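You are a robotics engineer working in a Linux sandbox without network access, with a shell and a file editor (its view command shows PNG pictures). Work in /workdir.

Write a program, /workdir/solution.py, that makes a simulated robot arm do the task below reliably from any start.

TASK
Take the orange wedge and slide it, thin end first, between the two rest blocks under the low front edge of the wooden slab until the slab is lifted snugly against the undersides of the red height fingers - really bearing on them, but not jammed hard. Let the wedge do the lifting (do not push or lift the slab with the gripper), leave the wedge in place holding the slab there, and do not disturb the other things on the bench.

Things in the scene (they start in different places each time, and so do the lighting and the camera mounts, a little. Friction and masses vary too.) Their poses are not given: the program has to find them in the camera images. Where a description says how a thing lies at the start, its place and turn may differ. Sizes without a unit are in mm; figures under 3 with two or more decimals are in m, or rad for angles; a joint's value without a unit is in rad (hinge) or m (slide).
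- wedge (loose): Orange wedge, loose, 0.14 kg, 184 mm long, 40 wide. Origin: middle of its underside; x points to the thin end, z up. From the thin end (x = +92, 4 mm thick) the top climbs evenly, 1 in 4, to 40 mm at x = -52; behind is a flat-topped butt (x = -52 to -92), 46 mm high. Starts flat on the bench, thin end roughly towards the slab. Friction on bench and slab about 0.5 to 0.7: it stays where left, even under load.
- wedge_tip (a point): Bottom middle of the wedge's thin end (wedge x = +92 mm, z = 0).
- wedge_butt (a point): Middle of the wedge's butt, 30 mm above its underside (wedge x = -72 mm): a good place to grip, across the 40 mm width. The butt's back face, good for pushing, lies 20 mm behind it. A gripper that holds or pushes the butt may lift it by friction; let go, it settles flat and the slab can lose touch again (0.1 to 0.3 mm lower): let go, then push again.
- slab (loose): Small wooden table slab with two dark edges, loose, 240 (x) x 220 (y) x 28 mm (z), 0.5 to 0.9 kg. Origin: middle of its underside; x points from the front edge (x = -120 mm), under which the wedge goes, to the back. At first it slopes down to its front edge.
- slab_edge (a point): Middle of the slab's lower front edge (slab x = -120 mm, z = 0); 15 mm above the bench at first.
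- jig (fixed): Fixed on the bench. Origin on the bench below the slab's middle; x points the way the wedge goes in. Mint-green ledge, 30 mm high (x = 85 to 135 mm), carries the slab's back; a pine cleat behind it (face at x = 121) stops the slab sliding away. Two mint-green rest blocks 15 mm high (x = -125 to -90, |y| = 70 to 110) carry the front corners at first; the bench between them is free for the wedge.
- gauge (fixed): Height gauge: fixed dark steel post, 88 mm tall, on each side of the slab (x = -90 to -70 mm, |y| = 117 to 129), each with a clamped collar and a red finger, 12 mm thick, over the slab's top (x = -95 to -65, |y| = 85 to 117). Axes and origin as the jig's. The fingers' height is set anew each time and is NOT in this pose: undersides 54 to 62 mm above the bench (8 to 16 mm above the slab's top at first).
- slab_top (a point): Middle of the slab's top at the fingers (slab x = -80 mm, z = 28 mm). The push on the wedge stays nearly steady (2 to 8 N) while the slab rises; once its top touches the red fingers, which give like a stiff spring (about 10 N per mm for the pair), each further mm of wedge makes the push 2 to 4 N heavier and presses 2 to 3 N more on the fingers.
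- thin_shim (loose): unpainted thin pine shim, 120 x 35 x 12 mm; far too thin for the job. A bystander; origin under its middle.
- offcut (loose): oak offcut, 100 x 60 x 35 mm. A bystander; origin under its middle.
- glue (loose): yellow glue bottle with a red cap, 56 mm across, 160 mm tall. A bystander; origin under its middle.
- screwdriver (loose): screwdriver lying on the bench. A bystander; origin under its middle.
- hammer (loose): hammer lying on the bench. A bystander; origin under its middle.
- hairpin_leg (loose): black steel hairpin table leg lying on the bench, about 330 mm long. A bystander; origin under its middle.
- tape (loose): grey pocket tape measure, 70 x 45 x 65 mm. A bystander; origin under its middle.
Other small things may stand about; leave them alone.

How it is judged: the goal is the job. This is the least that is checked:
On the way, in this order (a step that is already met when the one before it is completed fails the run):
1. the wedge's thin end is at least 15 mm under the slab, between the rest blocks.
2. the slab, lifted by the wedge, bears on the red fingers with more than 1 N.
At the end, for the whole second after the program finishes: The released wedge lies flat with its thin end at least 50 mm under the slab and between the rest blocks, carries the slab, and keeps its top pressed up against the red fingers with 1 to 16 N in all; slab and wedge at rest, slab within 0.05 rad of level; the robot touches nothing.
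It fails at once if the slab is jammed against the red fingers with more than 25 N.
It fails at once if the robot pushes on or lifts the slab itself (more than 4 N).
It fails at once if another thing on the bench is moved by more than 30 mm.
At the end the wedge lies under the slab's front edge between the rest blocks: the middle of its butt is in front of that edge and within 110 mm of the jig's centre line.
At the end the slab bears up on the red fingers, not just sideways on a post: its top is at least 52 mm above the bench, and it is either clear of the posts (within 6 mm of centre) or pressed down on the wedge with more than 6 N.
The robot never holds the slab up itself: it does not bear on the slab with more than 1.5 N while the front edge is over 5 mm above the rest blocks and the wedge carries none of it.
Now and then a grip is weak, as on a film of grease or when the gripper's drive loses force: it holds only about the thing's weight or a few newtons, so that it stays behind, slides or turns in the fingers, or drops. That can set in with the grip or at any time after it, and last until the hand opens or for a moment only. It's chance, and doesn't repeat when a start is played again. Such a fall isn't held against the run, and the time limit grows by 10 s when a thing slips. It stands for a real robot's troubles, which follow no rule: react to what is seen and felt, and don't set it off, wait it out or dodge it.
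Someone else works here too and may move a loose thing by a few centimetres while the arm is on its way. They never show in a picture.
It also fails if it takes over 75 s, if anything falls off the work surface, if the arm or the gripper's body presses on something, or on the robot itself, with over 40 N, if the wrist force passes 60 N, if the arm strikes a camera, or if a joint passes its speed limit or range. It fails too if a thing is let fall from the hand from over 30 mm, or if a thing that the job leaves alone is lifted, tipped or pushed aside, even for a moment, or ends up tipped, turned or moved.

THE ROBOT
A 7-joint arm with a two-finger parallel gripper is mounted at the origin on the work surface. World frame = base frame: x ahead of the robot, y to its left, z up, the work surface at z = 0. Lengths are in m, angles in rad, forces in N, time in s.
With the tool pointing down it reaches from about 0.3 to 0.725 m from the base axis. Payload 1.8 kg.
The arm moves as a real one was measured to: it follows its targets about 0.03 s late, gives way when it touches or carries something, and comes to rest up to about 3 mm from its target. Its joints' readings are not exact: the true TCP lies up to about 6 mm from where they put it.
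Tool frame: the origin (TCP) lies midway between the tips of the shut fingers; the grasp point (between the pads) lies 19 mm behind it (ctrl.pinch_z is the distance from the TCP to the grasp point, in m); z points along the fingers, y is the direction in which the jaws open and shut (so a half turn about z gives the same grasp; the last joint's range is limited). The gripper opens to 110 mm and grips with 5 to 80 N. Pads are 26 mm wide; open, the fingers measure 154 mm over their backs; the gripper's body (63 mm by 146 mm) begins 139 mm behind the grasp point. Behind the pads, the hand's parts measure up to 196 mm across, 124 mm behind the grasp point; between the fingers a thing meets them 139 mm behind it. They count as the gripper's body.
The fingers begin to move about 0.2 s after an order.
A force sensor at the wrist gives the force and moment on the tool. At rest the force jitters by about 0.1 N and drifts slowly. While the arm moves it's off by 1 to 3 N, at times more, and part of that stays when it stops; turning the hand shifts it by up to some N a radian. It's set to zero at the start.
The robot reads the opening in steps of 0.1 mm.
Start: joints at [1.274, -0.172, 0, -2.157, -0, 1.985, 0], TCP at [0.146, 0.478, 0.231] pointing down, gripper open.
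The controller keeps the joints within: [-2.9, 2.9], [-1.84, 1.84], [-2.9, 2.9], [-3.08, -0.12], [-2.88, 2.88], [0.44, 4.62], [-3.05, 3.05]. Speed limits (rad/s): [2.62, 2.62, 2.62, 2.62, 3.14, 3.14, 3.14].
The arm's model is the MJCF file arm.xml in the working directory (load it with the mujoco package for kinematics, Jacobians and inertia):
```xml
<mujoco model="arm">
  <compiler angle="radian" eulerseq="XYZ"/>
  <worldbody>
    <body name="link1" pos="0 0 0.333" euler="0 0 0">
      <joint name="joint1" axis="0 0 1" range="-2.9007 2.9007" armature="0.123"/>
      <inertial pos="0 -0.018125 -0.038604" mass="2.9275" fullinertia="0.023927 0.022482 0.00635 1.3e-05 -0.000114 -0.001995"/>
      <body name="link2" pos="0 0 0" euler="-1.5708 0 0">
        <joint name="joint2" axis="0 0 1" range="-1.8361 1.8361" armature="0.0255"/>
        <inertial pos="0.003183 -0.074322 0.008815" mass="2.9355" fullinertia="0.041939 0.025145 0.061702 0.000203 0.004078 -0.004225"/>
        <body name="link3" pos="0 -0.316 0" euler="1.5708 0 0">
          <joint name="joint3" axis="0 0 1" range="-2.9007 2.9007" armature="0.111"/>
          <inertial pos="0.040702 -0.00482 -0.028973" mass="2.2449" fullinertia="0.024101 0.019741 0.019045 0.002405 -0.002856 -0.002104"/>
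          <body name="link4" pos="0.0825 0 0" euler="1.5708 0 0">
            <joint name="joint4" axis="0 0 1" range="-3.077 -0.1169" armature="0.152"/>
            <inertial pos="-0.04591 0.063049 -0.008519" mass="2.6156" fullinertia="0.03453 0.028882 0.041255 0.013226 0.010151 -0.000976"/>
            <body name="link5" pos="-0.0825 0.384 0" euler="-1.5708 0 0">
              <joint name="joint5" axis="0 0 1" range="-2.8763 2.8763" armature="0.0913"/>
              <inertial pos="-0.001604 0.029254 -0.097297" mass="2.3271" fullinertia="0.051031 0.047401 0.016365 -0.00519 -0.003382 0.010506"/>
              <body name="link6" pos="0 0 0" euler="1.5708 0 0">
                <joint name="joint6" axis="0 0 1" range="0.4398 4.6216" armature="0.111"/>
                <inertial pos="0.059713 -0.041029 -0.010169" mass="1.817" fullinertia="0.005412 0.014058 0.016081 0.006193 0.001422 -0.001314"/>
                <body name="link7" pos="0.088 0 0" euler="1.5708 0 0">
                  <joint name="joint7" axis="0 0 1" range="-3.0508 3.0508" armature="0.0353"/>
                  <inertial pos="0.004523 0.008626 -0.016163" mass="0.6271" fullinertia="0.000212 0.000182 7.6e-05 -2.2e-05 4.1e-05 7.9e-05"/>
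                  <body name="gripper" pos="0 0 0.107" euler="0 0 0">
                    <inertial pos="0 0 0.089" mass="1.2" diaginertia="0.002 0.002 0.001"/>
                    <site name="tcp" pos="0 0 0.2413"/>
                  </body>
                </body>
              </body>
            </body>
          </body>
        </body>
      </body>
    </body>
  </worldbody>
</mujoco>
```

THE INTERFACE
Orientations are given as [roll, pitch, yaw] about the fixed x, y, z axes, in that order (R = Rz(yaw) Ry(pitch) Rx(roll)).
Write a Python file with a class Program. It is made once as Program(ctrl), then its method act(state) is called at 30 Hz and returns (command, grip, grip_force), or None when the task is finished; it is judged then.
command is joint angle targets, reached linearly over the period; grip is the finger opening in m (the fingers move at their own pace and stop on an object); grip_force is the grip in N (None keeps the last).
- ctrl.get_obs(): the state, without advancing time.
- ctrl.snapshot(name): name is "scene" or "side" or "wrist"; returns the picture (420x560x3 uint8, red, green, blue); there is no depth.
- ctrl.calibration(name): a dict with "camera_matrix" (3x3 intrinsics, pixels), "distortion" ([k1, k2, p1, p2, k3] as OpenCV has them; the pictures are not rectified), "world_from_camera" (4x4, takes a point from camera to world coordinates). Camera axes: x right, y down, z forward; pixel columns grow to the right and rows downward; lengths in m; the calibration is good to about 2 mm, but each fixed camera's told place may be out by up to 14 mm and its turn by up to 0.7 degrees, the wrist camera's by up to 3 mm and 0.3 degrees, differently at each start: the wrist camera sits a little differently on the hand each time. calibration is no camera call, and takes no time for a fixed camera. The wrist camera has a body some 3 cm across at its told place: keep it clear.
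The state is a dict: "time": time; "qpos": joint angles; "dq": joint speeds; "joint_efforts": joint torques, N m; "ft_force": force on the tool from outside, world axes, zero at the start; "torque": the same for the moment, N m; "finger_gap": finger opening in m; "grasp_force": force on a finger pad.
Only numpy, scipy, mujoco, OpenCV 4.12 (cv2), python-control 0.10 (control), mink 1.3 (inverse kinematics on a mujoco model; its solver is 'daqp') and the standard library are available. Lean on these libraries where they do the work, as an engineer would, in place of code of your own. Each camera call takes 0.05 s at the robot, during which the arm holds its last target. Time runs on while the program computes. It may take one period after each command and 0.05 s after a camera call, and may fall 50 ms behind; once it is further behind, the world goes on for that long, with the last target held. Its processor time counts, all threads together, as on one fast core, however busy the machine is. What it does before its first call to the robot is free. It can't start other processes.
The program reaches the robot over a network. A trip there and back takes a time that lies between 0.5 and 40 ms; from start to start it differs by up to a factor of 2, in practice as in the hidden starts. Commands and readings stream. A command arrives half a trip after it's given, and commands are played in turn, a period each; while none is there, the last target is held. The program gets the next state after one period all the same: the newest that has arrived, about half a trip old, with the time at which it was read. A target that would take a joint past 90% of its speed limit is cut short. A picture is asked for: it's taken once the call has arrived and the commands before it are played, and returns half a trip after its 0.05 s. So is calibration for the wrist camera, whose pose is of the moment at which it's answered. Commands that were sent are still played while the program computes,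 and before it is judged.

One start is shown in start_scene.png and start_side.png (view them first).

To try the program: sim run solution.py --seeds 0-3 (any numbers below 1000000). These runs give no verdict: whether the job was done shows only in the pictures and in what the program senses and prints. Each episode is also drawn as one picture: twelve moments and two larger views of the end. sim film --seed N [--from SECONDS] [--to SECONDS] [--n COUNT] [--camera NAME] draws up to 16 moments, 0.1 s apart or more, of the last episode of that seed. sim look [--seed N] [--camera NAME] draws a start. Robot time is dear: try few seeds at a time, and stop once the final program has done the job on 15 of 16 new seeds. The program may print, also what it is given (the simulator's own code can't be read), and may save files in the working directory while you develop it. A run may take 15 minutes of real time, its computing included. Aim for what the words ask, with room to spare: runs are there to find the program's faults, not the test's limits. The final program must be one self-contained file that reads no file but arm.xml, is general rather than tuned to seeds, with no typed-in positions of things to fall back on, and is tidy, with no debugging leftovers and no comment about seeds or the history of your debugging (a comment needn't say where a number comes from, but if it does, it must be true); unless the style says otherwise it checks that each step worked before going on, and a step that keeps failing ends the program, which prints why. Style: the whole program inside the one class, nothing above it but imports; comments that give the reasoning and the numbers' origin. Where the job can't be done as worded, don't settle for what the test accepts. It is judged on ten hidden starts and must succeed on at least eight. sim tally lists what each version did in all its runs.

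View /workdir/start_scene.png

View /workdir/start_side.png

```bash
cd /workdir; ls -la; sim --help; sim run --help; sim look --help; sim film --help; nproc
```

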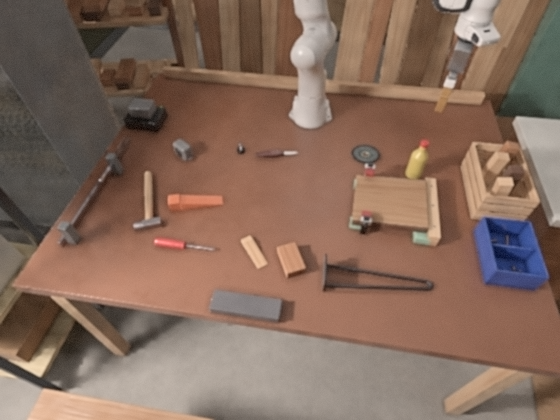

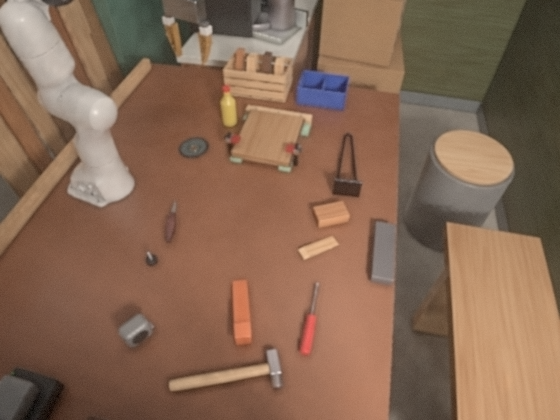

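```text
total 624
drwxr-xr-x  3 agent agent   4096 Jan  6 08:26 .
drwxr-xr-x 23 root  root    4096 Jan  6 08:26 ..
-rw-r--r--  1 agent agent   2519 Jan  1  1970 arm.xml
drwxr-xr-x  2 agent agent   4096 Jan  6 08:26 pics
-rw-r--r--  1 agent agent 314667 Jan  1  1970 start_scene.png
-rw-r--r--  1 agent agent 305611 Jan  1  1970 start_side.png
usage: sim [-h] {run,look,film,tally} ...

positional arguments:
  {run,look,film,tally}

options:
  -h, --help            show this help message and exit
usage: sim run [-h] [--seeds SEEDS] [--film] program

positional arguments:
  program

options:
  -h, --help     show this help message and exit
  --seeds SEEDS
  --film
usage: sim look [-h] [--seed SEED] [--camera CAMERA]

options:
  -h, --help       show this help message and exit
  --seed SEED
  --camera CAMERA
usage: sim film [-h] [--seed SEED] [--from START] [--to STOP] [--n N]
                [--camera CAMERA]

options:
  -h, --help       show this help message and exit
  --seed SEED
  --from START
  --to STOP
  --n N
  --camera CAMERA
4
```

```bash
cd /workdir; for s in 1 2 3; do sim look --seed $s; done; sim look --seed 1 --camera wrist; ls -la pics; sim tally; python -c "import mink, cv2, matplotlib; print('ok')"; python --version
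```

```text
picture: /workdir/pics/look_1.png
picture: /workdir/pics/look_2.png
picture: /workdir/pics/look_3.png
picture: /workdir/pics/look_4.png
total 1260
drwxr-xr-x 2 agent agent   4096 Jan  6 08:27 .
drwxr-xr-x 3 agent agent   4096 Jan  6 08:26 ..
-rw-r--r-- 1 agent agent 321500 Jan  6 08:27 look_1.png
-rw-r--r-- 1 agent agent 322271 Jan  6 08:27 look_2.png
-rw-r--r-- 1 agent agent 322586 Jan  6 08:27 look_3.png
-rw-r--r-- 1 agent agent 309957 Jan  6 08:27 look_4.png
no runs yet
ok
Python 3.13.15
```

```bash
cd /workdir; python -c "
import cv2,numpy as np
a=[cv2.imread(f'pics/look_{i}.png') for i in (1,2,3,4)]
cv2.imwrite('m.png',cv2.resize(np.vstack([np.hstack(a[:2]),np.hstack(a[2:])]),None,fx=1.5,fy=1.5,interpolation=cv2.INTER_CUBIC))"
```

View /workdir/m.png

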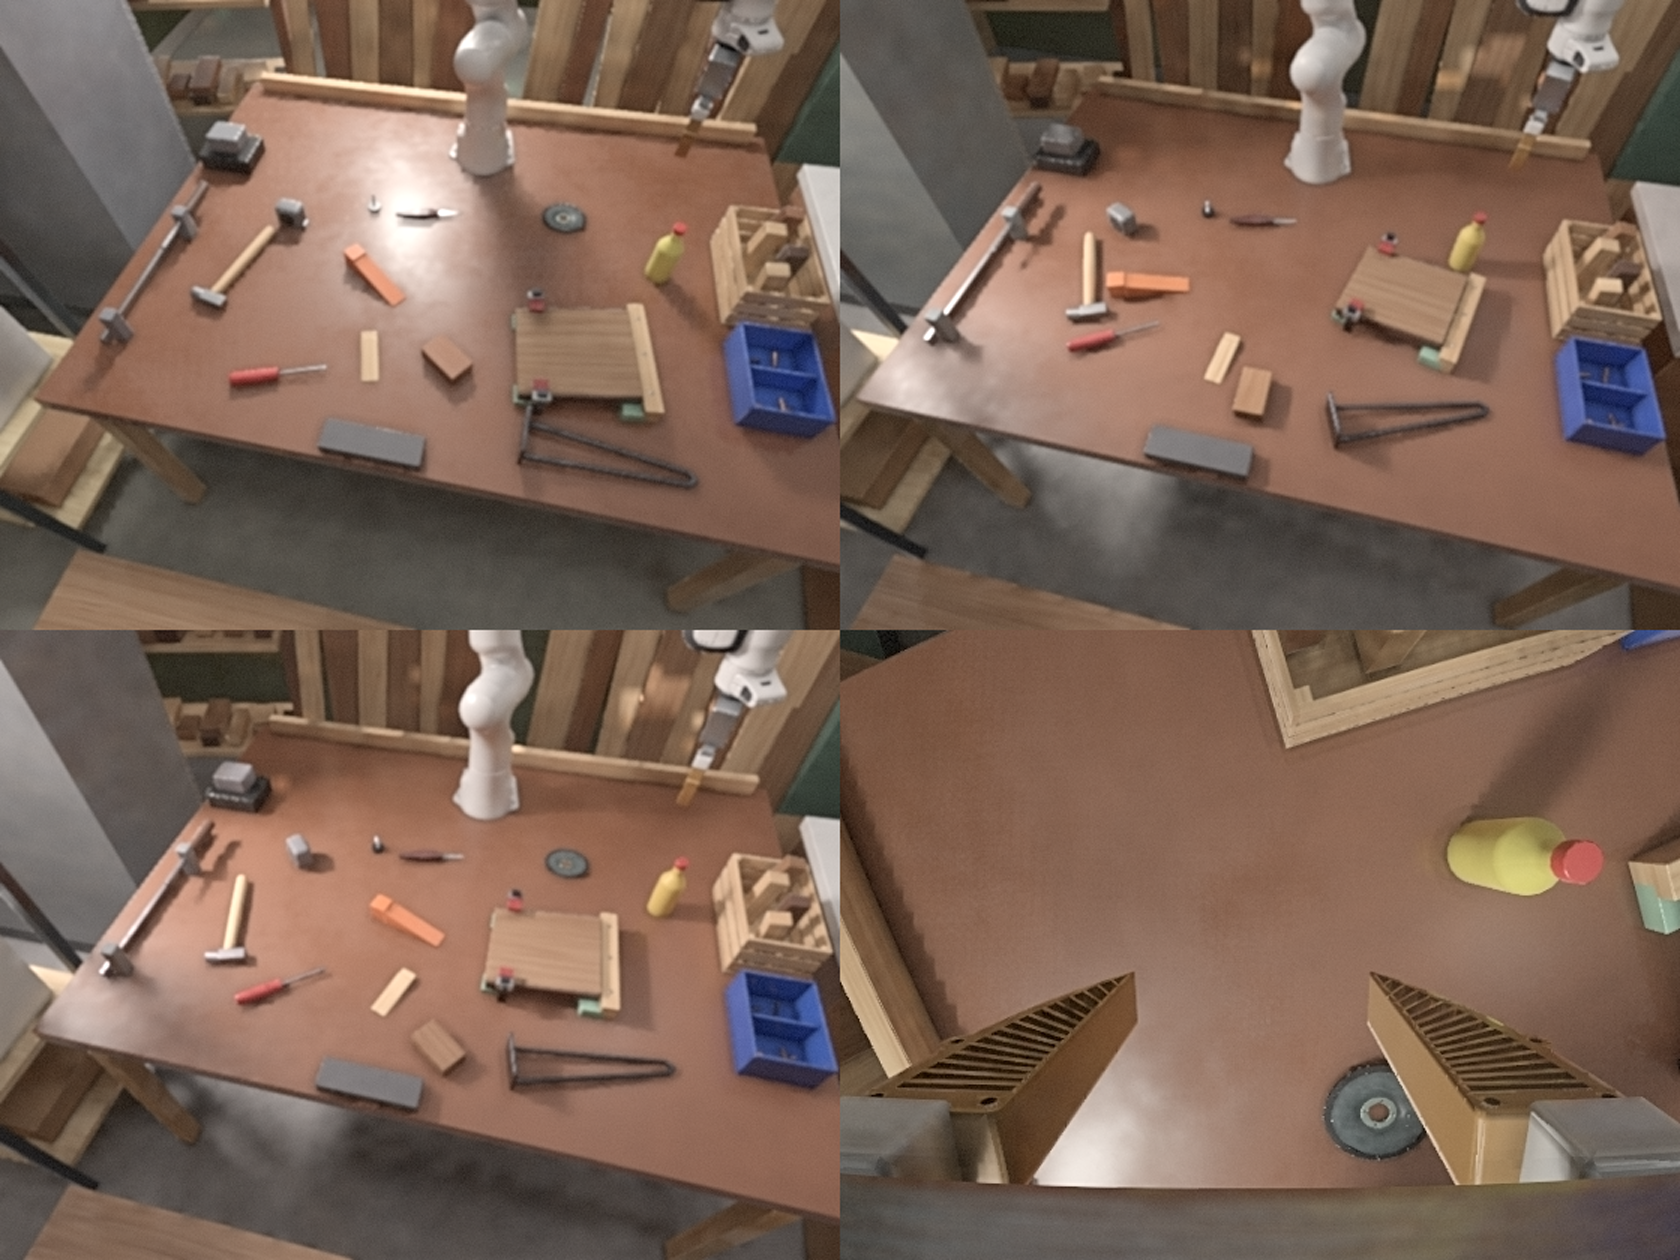

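```bash
cd /workdir; for s in $(seq 4 19); do sim look --seed $s >/dev/null; done; python -c "
import cv2,numpy as np
a=[cv2.imread(f'pics/look_{i}.png')[80:340,60:520] for i in range(5,21)]
cv2.imwrite('m.png',np.vstack([np.hstack(a[i:i+4]) for i in range(0,16,4)]))"
cat > explore.py <<'E'
import numpy as np, mujoco, mink, pickle, time
from scipy.spatial.transform import Rotation as Rot
class Program:
    def __init__(s, ctrl):
        s.c=ctrl; s.m=mujoco.MjModel.from_xml_path('arm.xml'); s.cfg=mink.Configuration(s.m)
        s.task=mink.FrameTask('tcp','site',1.0,0.5); s.post=mink.PostureTask(s.m,1e-3)
        s.lim=[mink.ConfigurationLimit(s.m)]
        s.g=s.run(); s.log=[]; s.shots=[]; s.grip=0.11
    def act(s,st):
        s.st=st
        try: q=next(s.g)
        except StopIteration:
            pickle.dump((s.log,s.shots),open(f'ex_{int(time.time())}_{np.random.default_rng().integers(999)}.pkl','wb')); return None
        s.log.append((dict(st),q.copy()))
        return q,s.grip,20
    def ik(s,p,yaw):
        R=Rot.from_euler('xyz',[np.pi,0,yaw]).as_matrix()
        s.task.set_target(mink.SE3.from_rotation_and_translation(mink.SO3.from_matrix(R),p))
        for i in range(4):
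            s.cfg.integrate_inplace(mink.solve_ik(s.cfg,[s.task,s.post],1.0,'daqp',1e-6,limits=s.lim),1.0)
        return s.cfg.q.copy()
    def move(s,p,yaw,T):
        p=np.array(p);n=int(T*30)
        for i in range(1,n+1):
            u=i/n;u=u**3*(10-15*u+6*u*u)
            yield s.ik(s.p+(p-s.p)*u,s.yaw+(yaw-s.yaw)*u)
        s.p,s.yaw=p,yaw
        for i in range(12): yield s.cfg.q.copy()
    def shot(s,n):
        s.shots.append((n,s.c.snapshot(n),s.c.calibration(n),np.array(s.st['qpos'])))
    def run(s):
        q=np.array(s.st['qpos']); s.cfg.update(q); s.post.set_target(q)
        T=s.cfg.get_transform_frame_to_world('tcp','site'); s.p=T.translation(); R=T.rotation().as_matrix(); s.yaw=np.arctan2(R[1,0],R[0,0])
        print(s.p,s.yaw,s.c.pinch_z)
        for n in ('scene','side','wrist'): s.shot(n); print(n,s.shots[-1][2])
        yield from s.move([0.2,0.42,0.26],1.3,0.8)
        yield from s.move([0.48,0.1,0.22],1.57,2.0); s.shot('wrist')
        yield from s.move([0.48,0.0,0.15],1.57,1.0); s.shot('wrist')
        yield from s.move([0.45,-0.35,0.2],1.57,2.0); s.shot('wrist')
        yield from s.move([0.45,-0.35,0.11],1.57,1.0); s.shot('wrist')
        s.shot('scene'); s.shot('side')
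        yield s.cfg.q.copy()
E
sim run explore.py --seeds 0-2; ls
```

View /workdir/m.png

```text
seed 0: ran (11.12 s)
  peaks (forces smoothed over 0.04 s; joint_speed as a share of its limit): {'wrist_N': 2.06, 'joint_speed': 0.4}
  printed:
    [0.14588535 0.47701368 0.2304042 ] 1.274006596482216 0.0189
    scene {'camera_matrix': array([[367.44258817,   0.        , 281.78801521],
           [  0.        , 367.44258817, 206.22460039],
           [  0.        ,   0.        ,   1.        ]]), 'distortion': array([0.0190664, 0.       , 0.       , 0.       , 0.       ]), 'world_from_camera': array([[-0.18792307,  0.77032288, -0.60933372,  1.32159831],
           [ 0.98210769,  0.15509632, -0.10681578,  0.09187835],
           [ 0.01222278, -0.61850448, -0.7856862 ,  1.02643182],
           [ 0.        ,  0.        ,  0.        ,  1.        ]])}
    side {'camera_matrix': array([[387.57580114,   0.        , 279.10261342],
           [  0.        , 387.57580114, 212.56590393],
           [  0.        ,   0.        ,   1.        ]]), 'distortion': array([-0.07381027,  0.        ,  0.        ,  0.        ,  0.        ]), 'world_from_camera': array([[ 0.98132764,  0.13697155, -0.13503654,  0.73615993],
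           [ 0.19177385, -0.75075061,  0.63213631, -0.76997917],
           [-0.01479407, -0.6462293 , -0.76299989,  0.93816256],
           [ 0.        ,  0.        ,  0.        ,  1.        ]])}
    wrist {'camera_matrix': array([[325.88633964,   0.        , 283.53333577],
           [  0.        , 325.88633964, 211.49500007],
           [  0.        ,   0.        ,   1.        ]]), 'distortion': array([-0.07282647,  0.        ,  0.        ,  0.        ,  0.        ]), 'world_from_camera': array([[ 9.56435954e-01, -2.84933662e-01, -6.35851728e-02,
             1.71964325e-01],
           [-2.91942065e-01, -9.33242780e-01, -2.09350768e-01,
             5.44389693e-01],
           [ 3.10677408e-04,  2.18793788e-01, -9.75771070e-01,
             4.50744605e-01],
           [ 0.00000000e+00,  0.00000000e+00,  0.00000000e+00,
             1.00000000e+00]])}
seed 1: ran (10.87 s)
  peaks (forces smoothed over 0.04 s; joint_speed as a share of its limit): {'wrist_N': 2.06, 'joint_speed': 0.4}
  printed:
    [0.1458863  0.47701543 0.23040083] 1.274013820401886 0.0189
    scene {'camera_matrix': array([[367.44258817,   0.        , 281.78801521],
           [  0.        , 367.44258817, 206.22460039],
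           [  0.        ,   0.        ,   1.        ]]), 'distortion': array([0.0190664, 0.       , 0.       , 0.       , 0.       ]), 'world_from_camera': array([[-0.20957198,  0.78901488, -0.57752499,  1.30921008],
           [ 0.97775339,  0.16377261, -0.13106045,  0.11496319],
           [-0.00882587, -0.59214361, -0.80578412,  1.01920818],
           [ 0.        ,  0.        ,  0.        ,  1.        ]])}
    side {'camera_matrix': array([[387.57580114,   0.        , 279.10261342],
           [  0.        , 387.57580114, 212.56590393],
           [  0.        ,   0.        ,   1.        ]]), 'distortion': array([-0.07381027,  0.        ,  0.        ,  0.        ,  0.        ]), 'world_from_camera': array([[ 0.97279732,  0.16910916, -0.15832706,  0.7528613 ],
           [ 0.23149716, -0.73509739,  0.63721338, -0.77337594],
           [-0.00862719, -0.65653174, -0.75424906,  0.93494647],
           [ 0.        ,  0.        ,  0.        ,  1.        ]])}
    wrist {'camera_matrix': array([[325.88633964,   0.        , 283.53333577],
           [  0.        , 325.88633964, 211.49500007],
           [  0.        ,   0.        ,   1.        ]]), 'distortion': array([-0.07282647,  0.        ,  0.        ,  0.        ,  0.        ]), 'world_from_camera': array([[ 9.56436022e-01, -2.84933456e-01, -6.35850678e-02,
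             1.71962009e-01],
           [-2.91941841e-01, -9.33242782e-01, -2.09351072e-01,
             5.44390693e-01],
           [ 3.10819002e-04,  2.18794049e-01, -9.75771012e-01,
             4.50742120e-01],
           [ 0.00000000e+00,  0.00000000e+00,  0.00000000e+00,
             1.00000000e+00]])}
seed 2: ran (11.04 s)
  peaks (forces smoothed over 0.04 s; joint_speed as a share of its limit): {'wrist_N': 2.06, 'joint_speed': 0.4}; upsets: ['wedge was moved 19 mm at 8.5 s']
  printed:
    [0.14588415 0.47701944 0.23040315] 1.2740223072139645 0.0189
    scene {'camera_matrix': array([[367.44258817,   0.        , 281.78801521],
           [  0.        , 367.44258817, 206.22460039],
           [  0.        ,   0.        ,   1.        ]]), 'distortion': array([0.0190664, 0.       , 0.       , 0.       , 0.       ]), 'world_from_camera': array([[-0.21907763,  0.77357597, -0.59463032,  1.29155583],
           [ 0.97552156,  0.18555472, -0.11801328,  0.12456221],
           [ 0.01904423, -0.60592877, -0.79529092,  1.01302609],
           [ 0.        ,  0.        ,  0.        ,  1.        ]])}
    side {'camera_matrix': array([[387.57580114,   0.        , 279.10261342],
           [  0.        , 387.57580114, 212.56590393],
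           [  0.        ,   0.        ,   1.        ]]), 'distortion': array([-0.07381027,  0.        ,  0.        ,  0.        ,  0.        ]), 'world_from_camera': array([[ 0.97493578,  0.18191146, -0.12809549,  0.74007367],
           [ 0.22120086, -0.73072513,  0.64584128, -0.7575375 ],
           [ 0.02388334, -0.6579886 , -0.75264904,  0.9444838 ],
           [ 0.        ,  0.        ,  0.        ,  1.        ]])}
    wrist {'camera_matrix': array([[325.88633964,   0.        , 283.53333577],
           [  0.        , 325.88633964, 211.49500007],
           [  0.        ,   0.        ,   1.        ]]), 'distortion': array([-0.07282647,  0.        ,  0.        ,  0.        ,  0.        ]), 'world_from_camera': array([[ 9.56435970e-01, -2.84933613e-01, -6.35851558e-02,
             1.71961214e-01],
           [-2.91942013e-01, -9.33242698e-01, -2.09351208e-01,
             5.44392637e-01],
           [ 3.10813769e-04,  2.18794204e-01, -9.75770977e-01,
             4.50740040e-01],
           [ 0.00000000e+00,  0.00000000e+00,  0.00000000e+00,
             1.00000000e+00]])}
seed 0 drawn, picture: /workdir/pics/film_3_0.png
seed 1 drawn, picture: /workdir/pics/film_3_1.png
seed 2 drawn, picture: /workdir/pics/film_3_2.png
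3 run
arm.xml
ex_1799224222_43.pkl
ex_1799224222_980.pkl
ex_1799224223_210.pkl
explore.py
m.png
pics
start_scene.png
start_side.png
```

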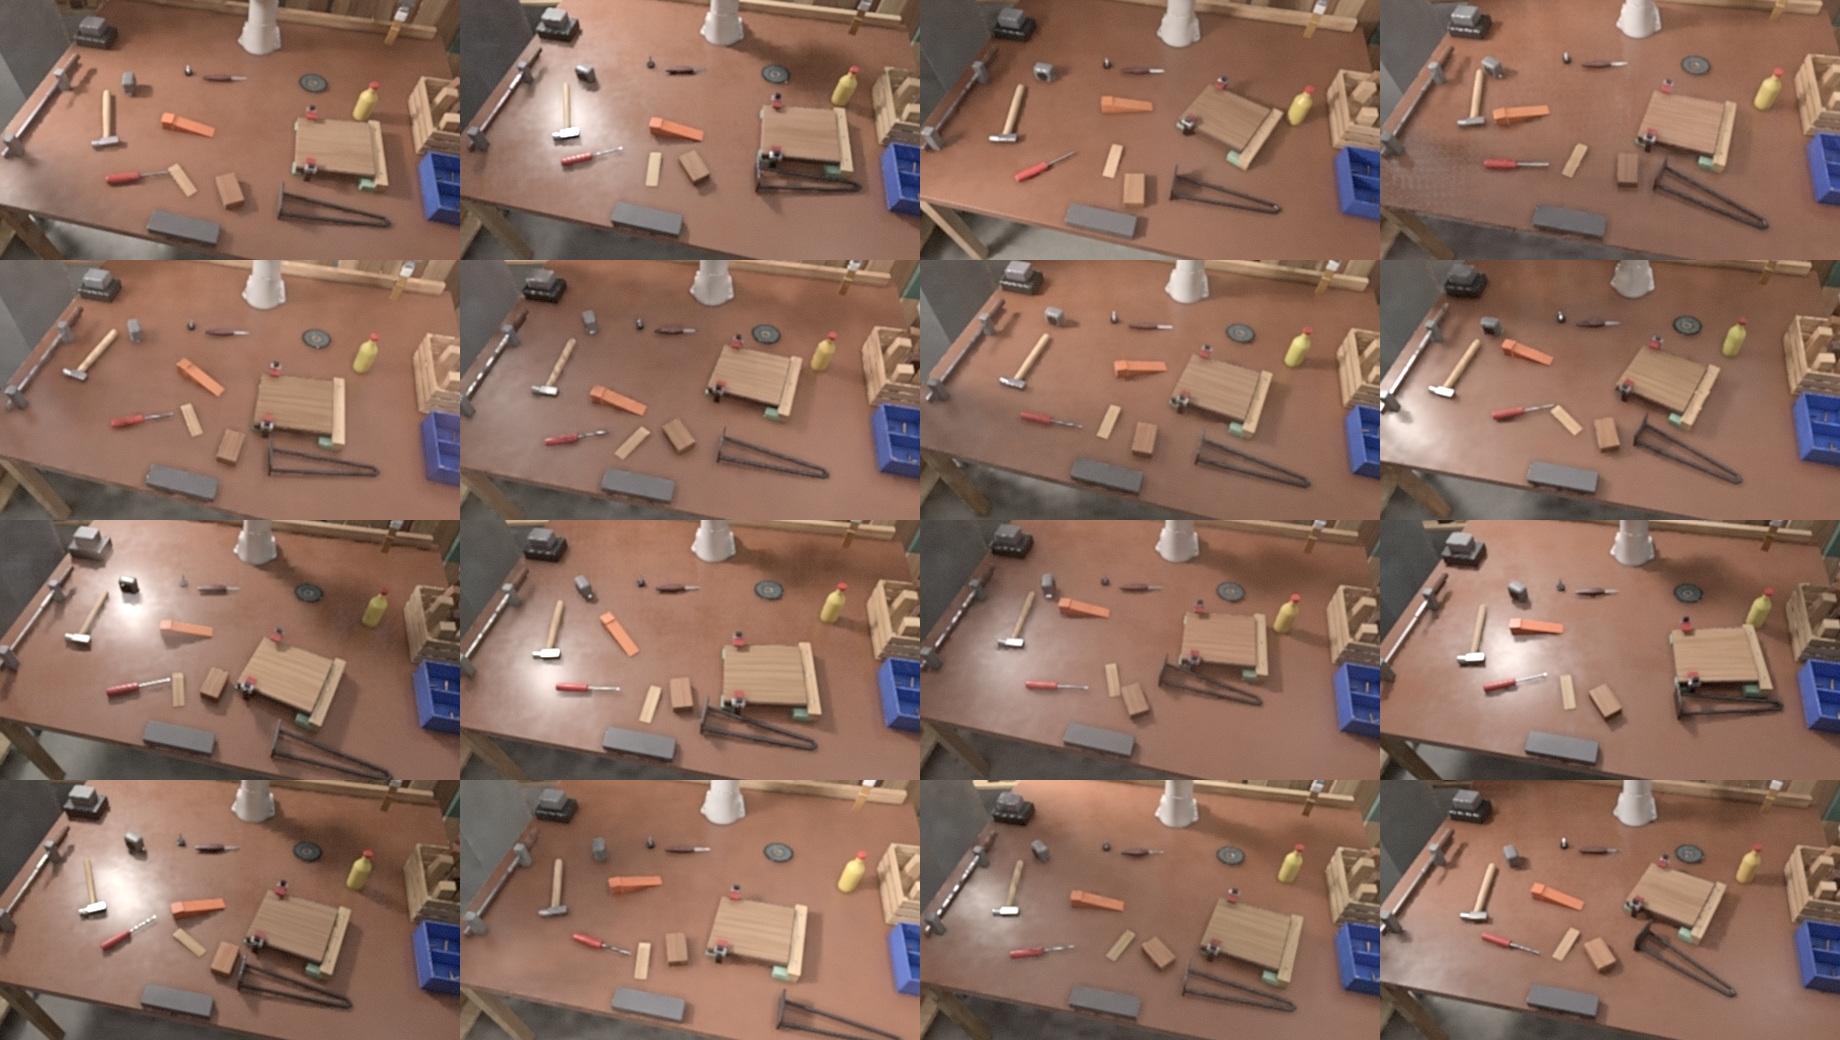

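```bash
cd /workdir; mkdir -p data; mv ex_*.pkl data/; python -c "
import cv2,numpy as np,pickle,glob
rows=[]
for f in sorted(glob.glob('data/ex_*.pkl')):
    log,sh=pickle.load(open(f,'rb')); rows.append(np.hstack([s[1][...,::-1] for s in sh[3:7]]))
cv2.imwrite('m.png',np.vstack(rows))
import matplotlib.pyplot as plt, mujoco
m=mujoco.MjModel.from_xml_path('arm.xml');d=mujoco.MjData(m)
def fk(q):
    d.qpos[:]=q;mujoco.mj_kinematics(m,d);return d.site_xpos[0].copy()
t=[l[0]['time'] for l in log]
fig,a=plt.subplots(4,1,figsize=(12,10))
a[0].plot(t,[l[0]['ft_force'] for l in log]);a[1].plot(t,[1000*(fk(l[0]['qpos'])-fk(l[1])) for l in log]);a[1].set_ylim(-6,6);a[2].plot(t,[l[0]['torque'] for l in log]);a[3].plot(t,[l[0]['qpos'] for l in log])
plt.savefig('p.png'); print(log[5][0])
"
```

View /workdir/m.png

View /workdir/p.png

```text
{'time': 0.45, 'qpos': array([ 1.27394183e+00, -1.74033310e-01, -4.07128888e-04, -2.16125022e+00,
       -2.68685511e-05,  1.98441399e+00, -4.47584581e-04]), 'dq': array([-0.00213866, -0.03251005, -0.01876708, -0.03142695,  0.00048223,
        0.00041132, -0.0308775 ]), 'joint_efforts': array([ -1.34887727, -28.84277664,  -1.50269582,  25.73783969,
         0.51109291,   2.82243853,  -0.22042042]), 'ft_force': array([-0.49796404,  0.46635058, -0.16241414]), 'torque': array([ 0.05285797,  0.07466883, -0.00439882]), 'grasp_force': 0.0, 'finger_gap': 0.11044799999999999}
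```

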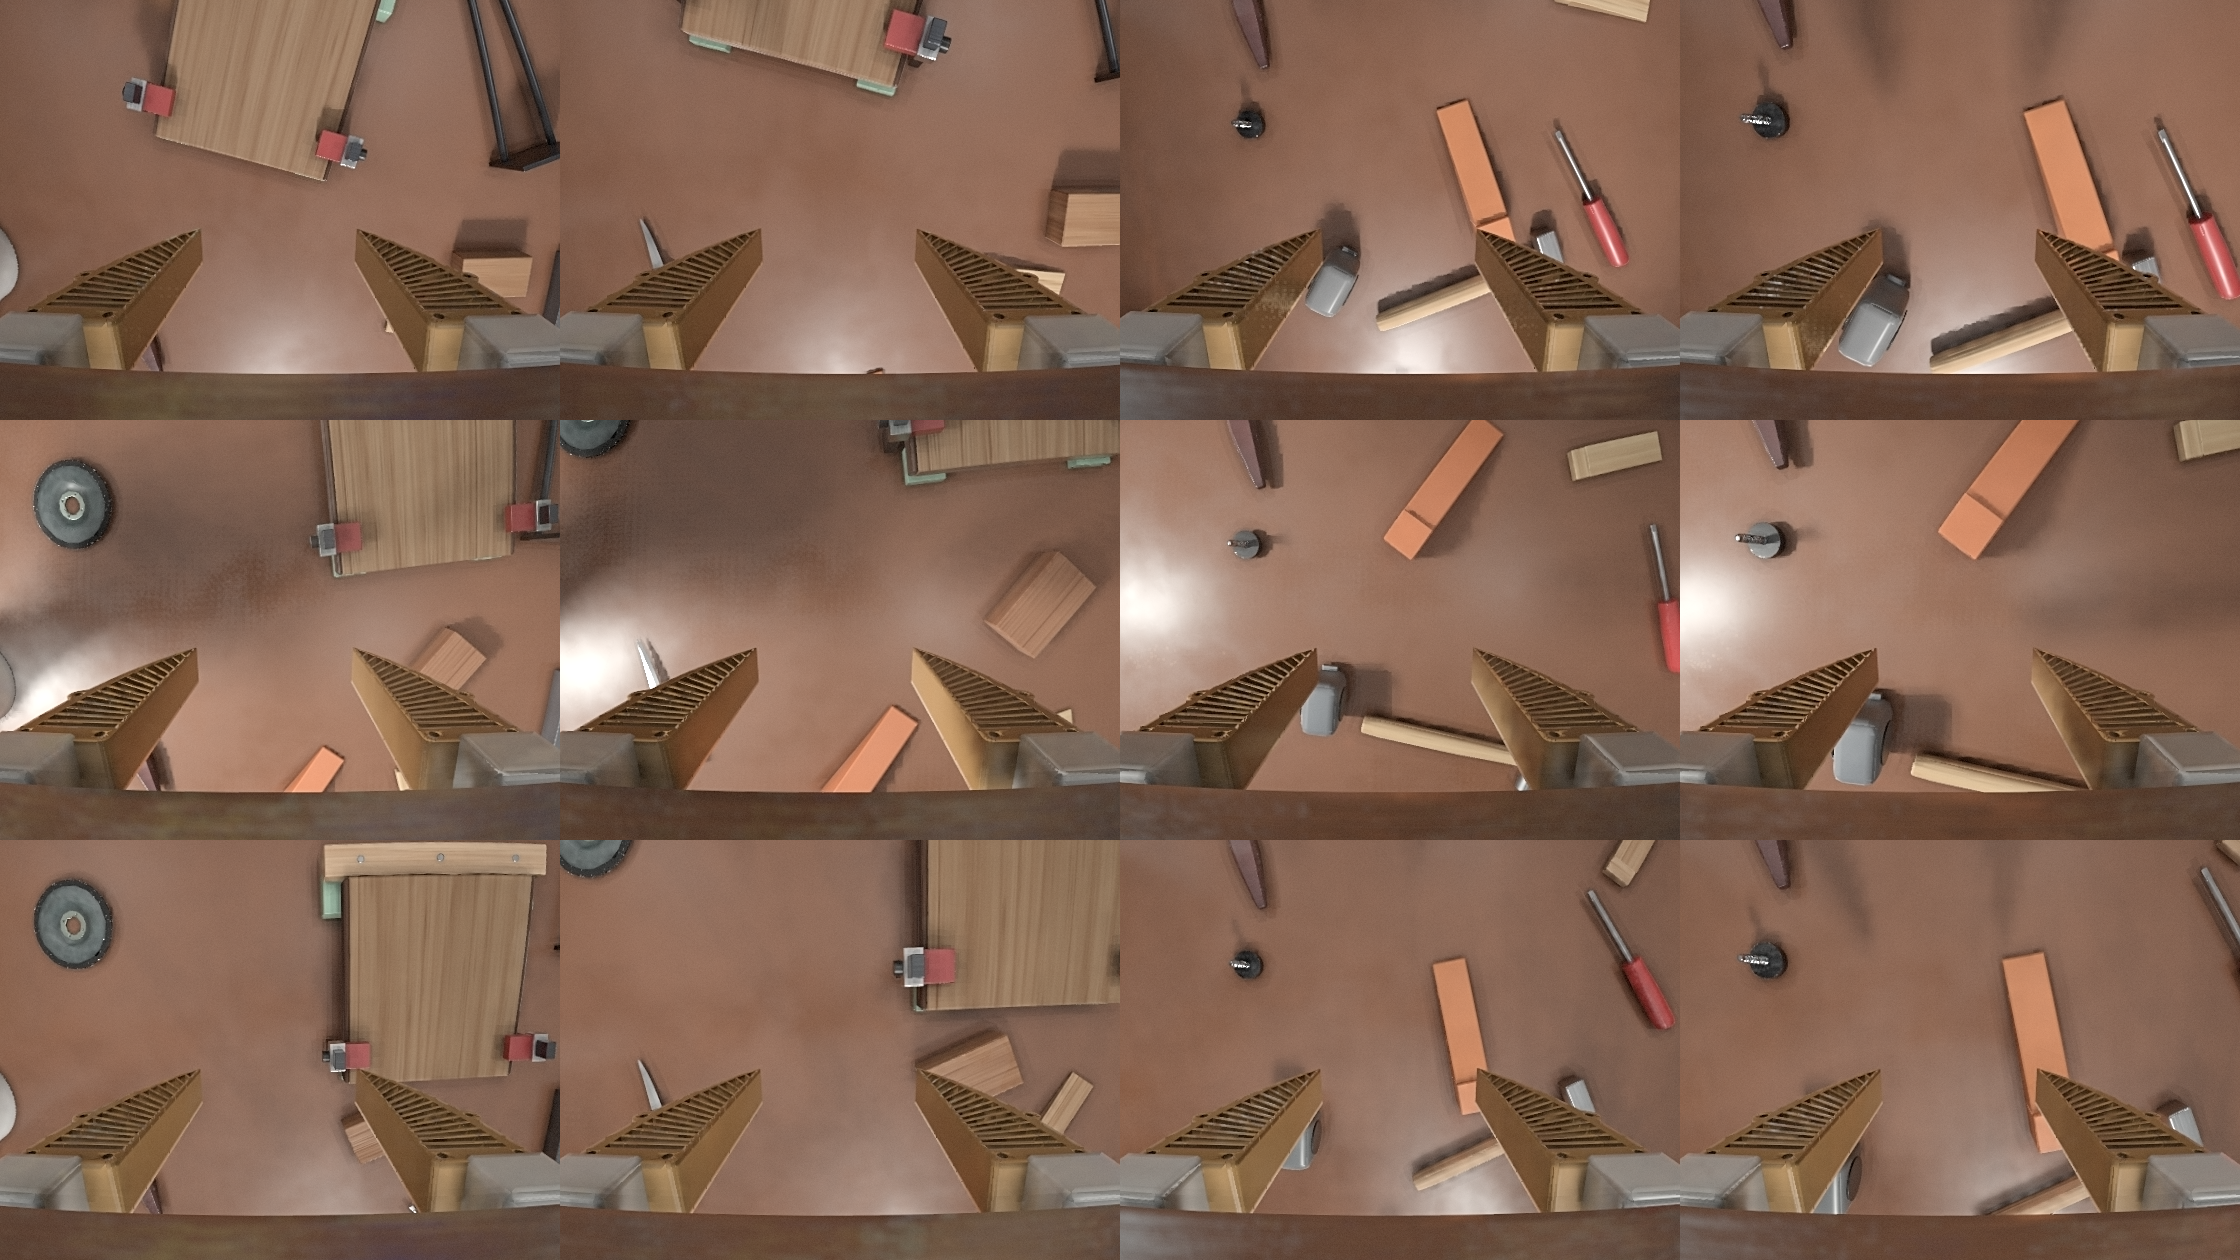

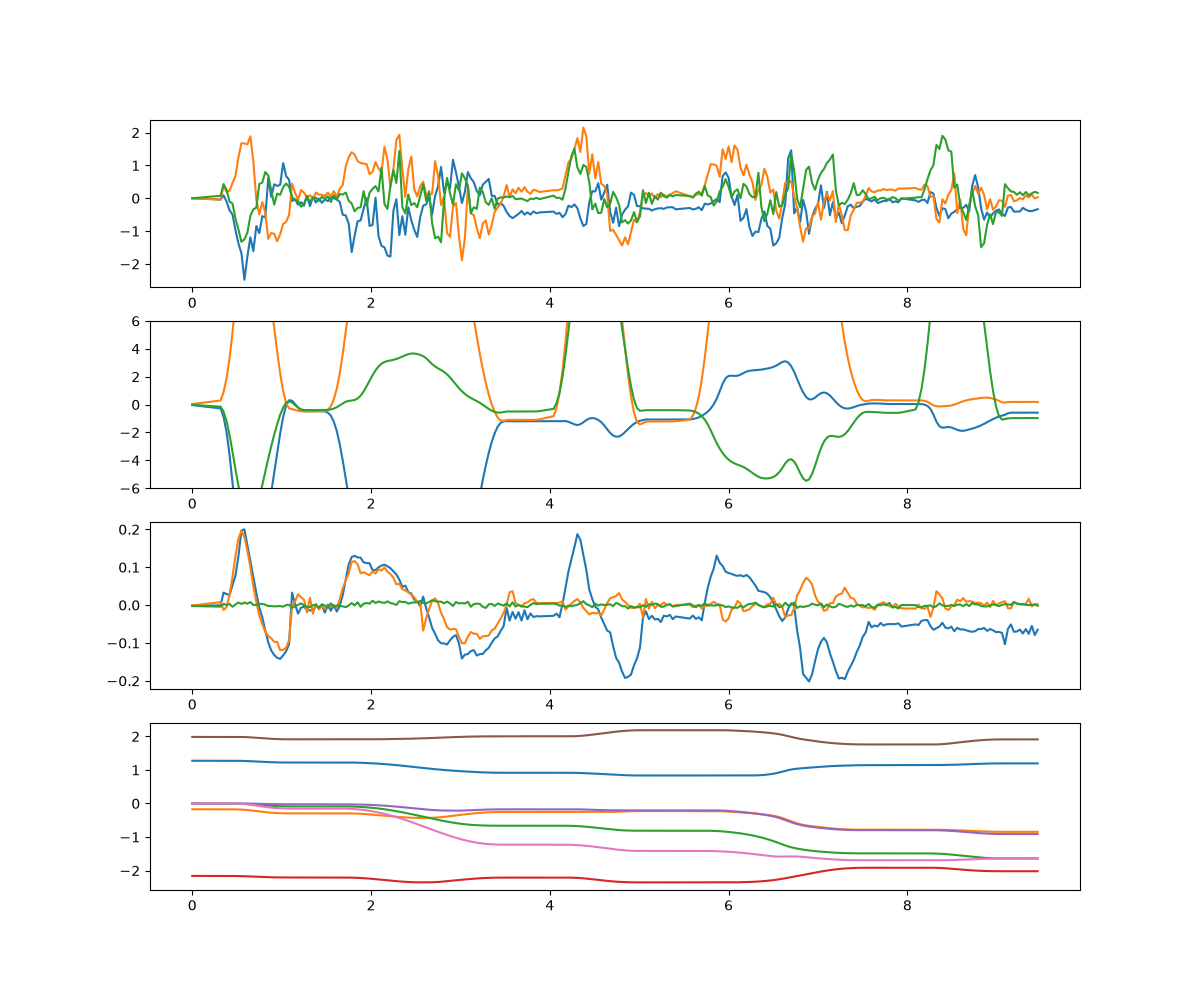

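```bash
cd /workdir; for s in 6 9 12 13 15 18; do sim look --seed $s --camera side; done; python -c "
import cv2,numpy as np
ids=[7,10,13,14,21,22,23,24]
rows=[]
for i in ids:
    im=cv2.imread(f'pics/look_{i}.png'); im=im[80:340,90:490] if i<21 else im[90:350,100:500]
    f=cv2.GaussianBlur(im.astype(np.float32),(0,0),0.7); B,G,R=f[...,0],f[...,1],f[...,2]
    o=2*R-G-B; o=o-cv2.medianBlur(np.clip(o,0,255).astype(np.uint8),51)
    red=(R-2*G+B)/(R+G+B+30); mint=(G-R)/(R+G+B+30)
    g=lambda x,a,b:cv2.cvtColor(np.clip((x-a)/(b-a)*255,0,255).astype(np.uint8),cv2.COLOR_GRAY2BGR)
    rows.append(np.hstack([im,g(o,0,120),g(red,0,0.35),g(mint,-0.05,0.08)]))
cv2.imwrite('m.png',np.vstack(rows))"
```

View /workdir/m.png

```text
picture: /workdir/pics/look_21.png
picture: /workdir/pics/look_22.png
picture: /workdir/pics/look_23.png
picture: /workdir/pics/look_24.png
picture: /workdir/pics/look_25.png
picture: /workdir/pics/look_26.png
```

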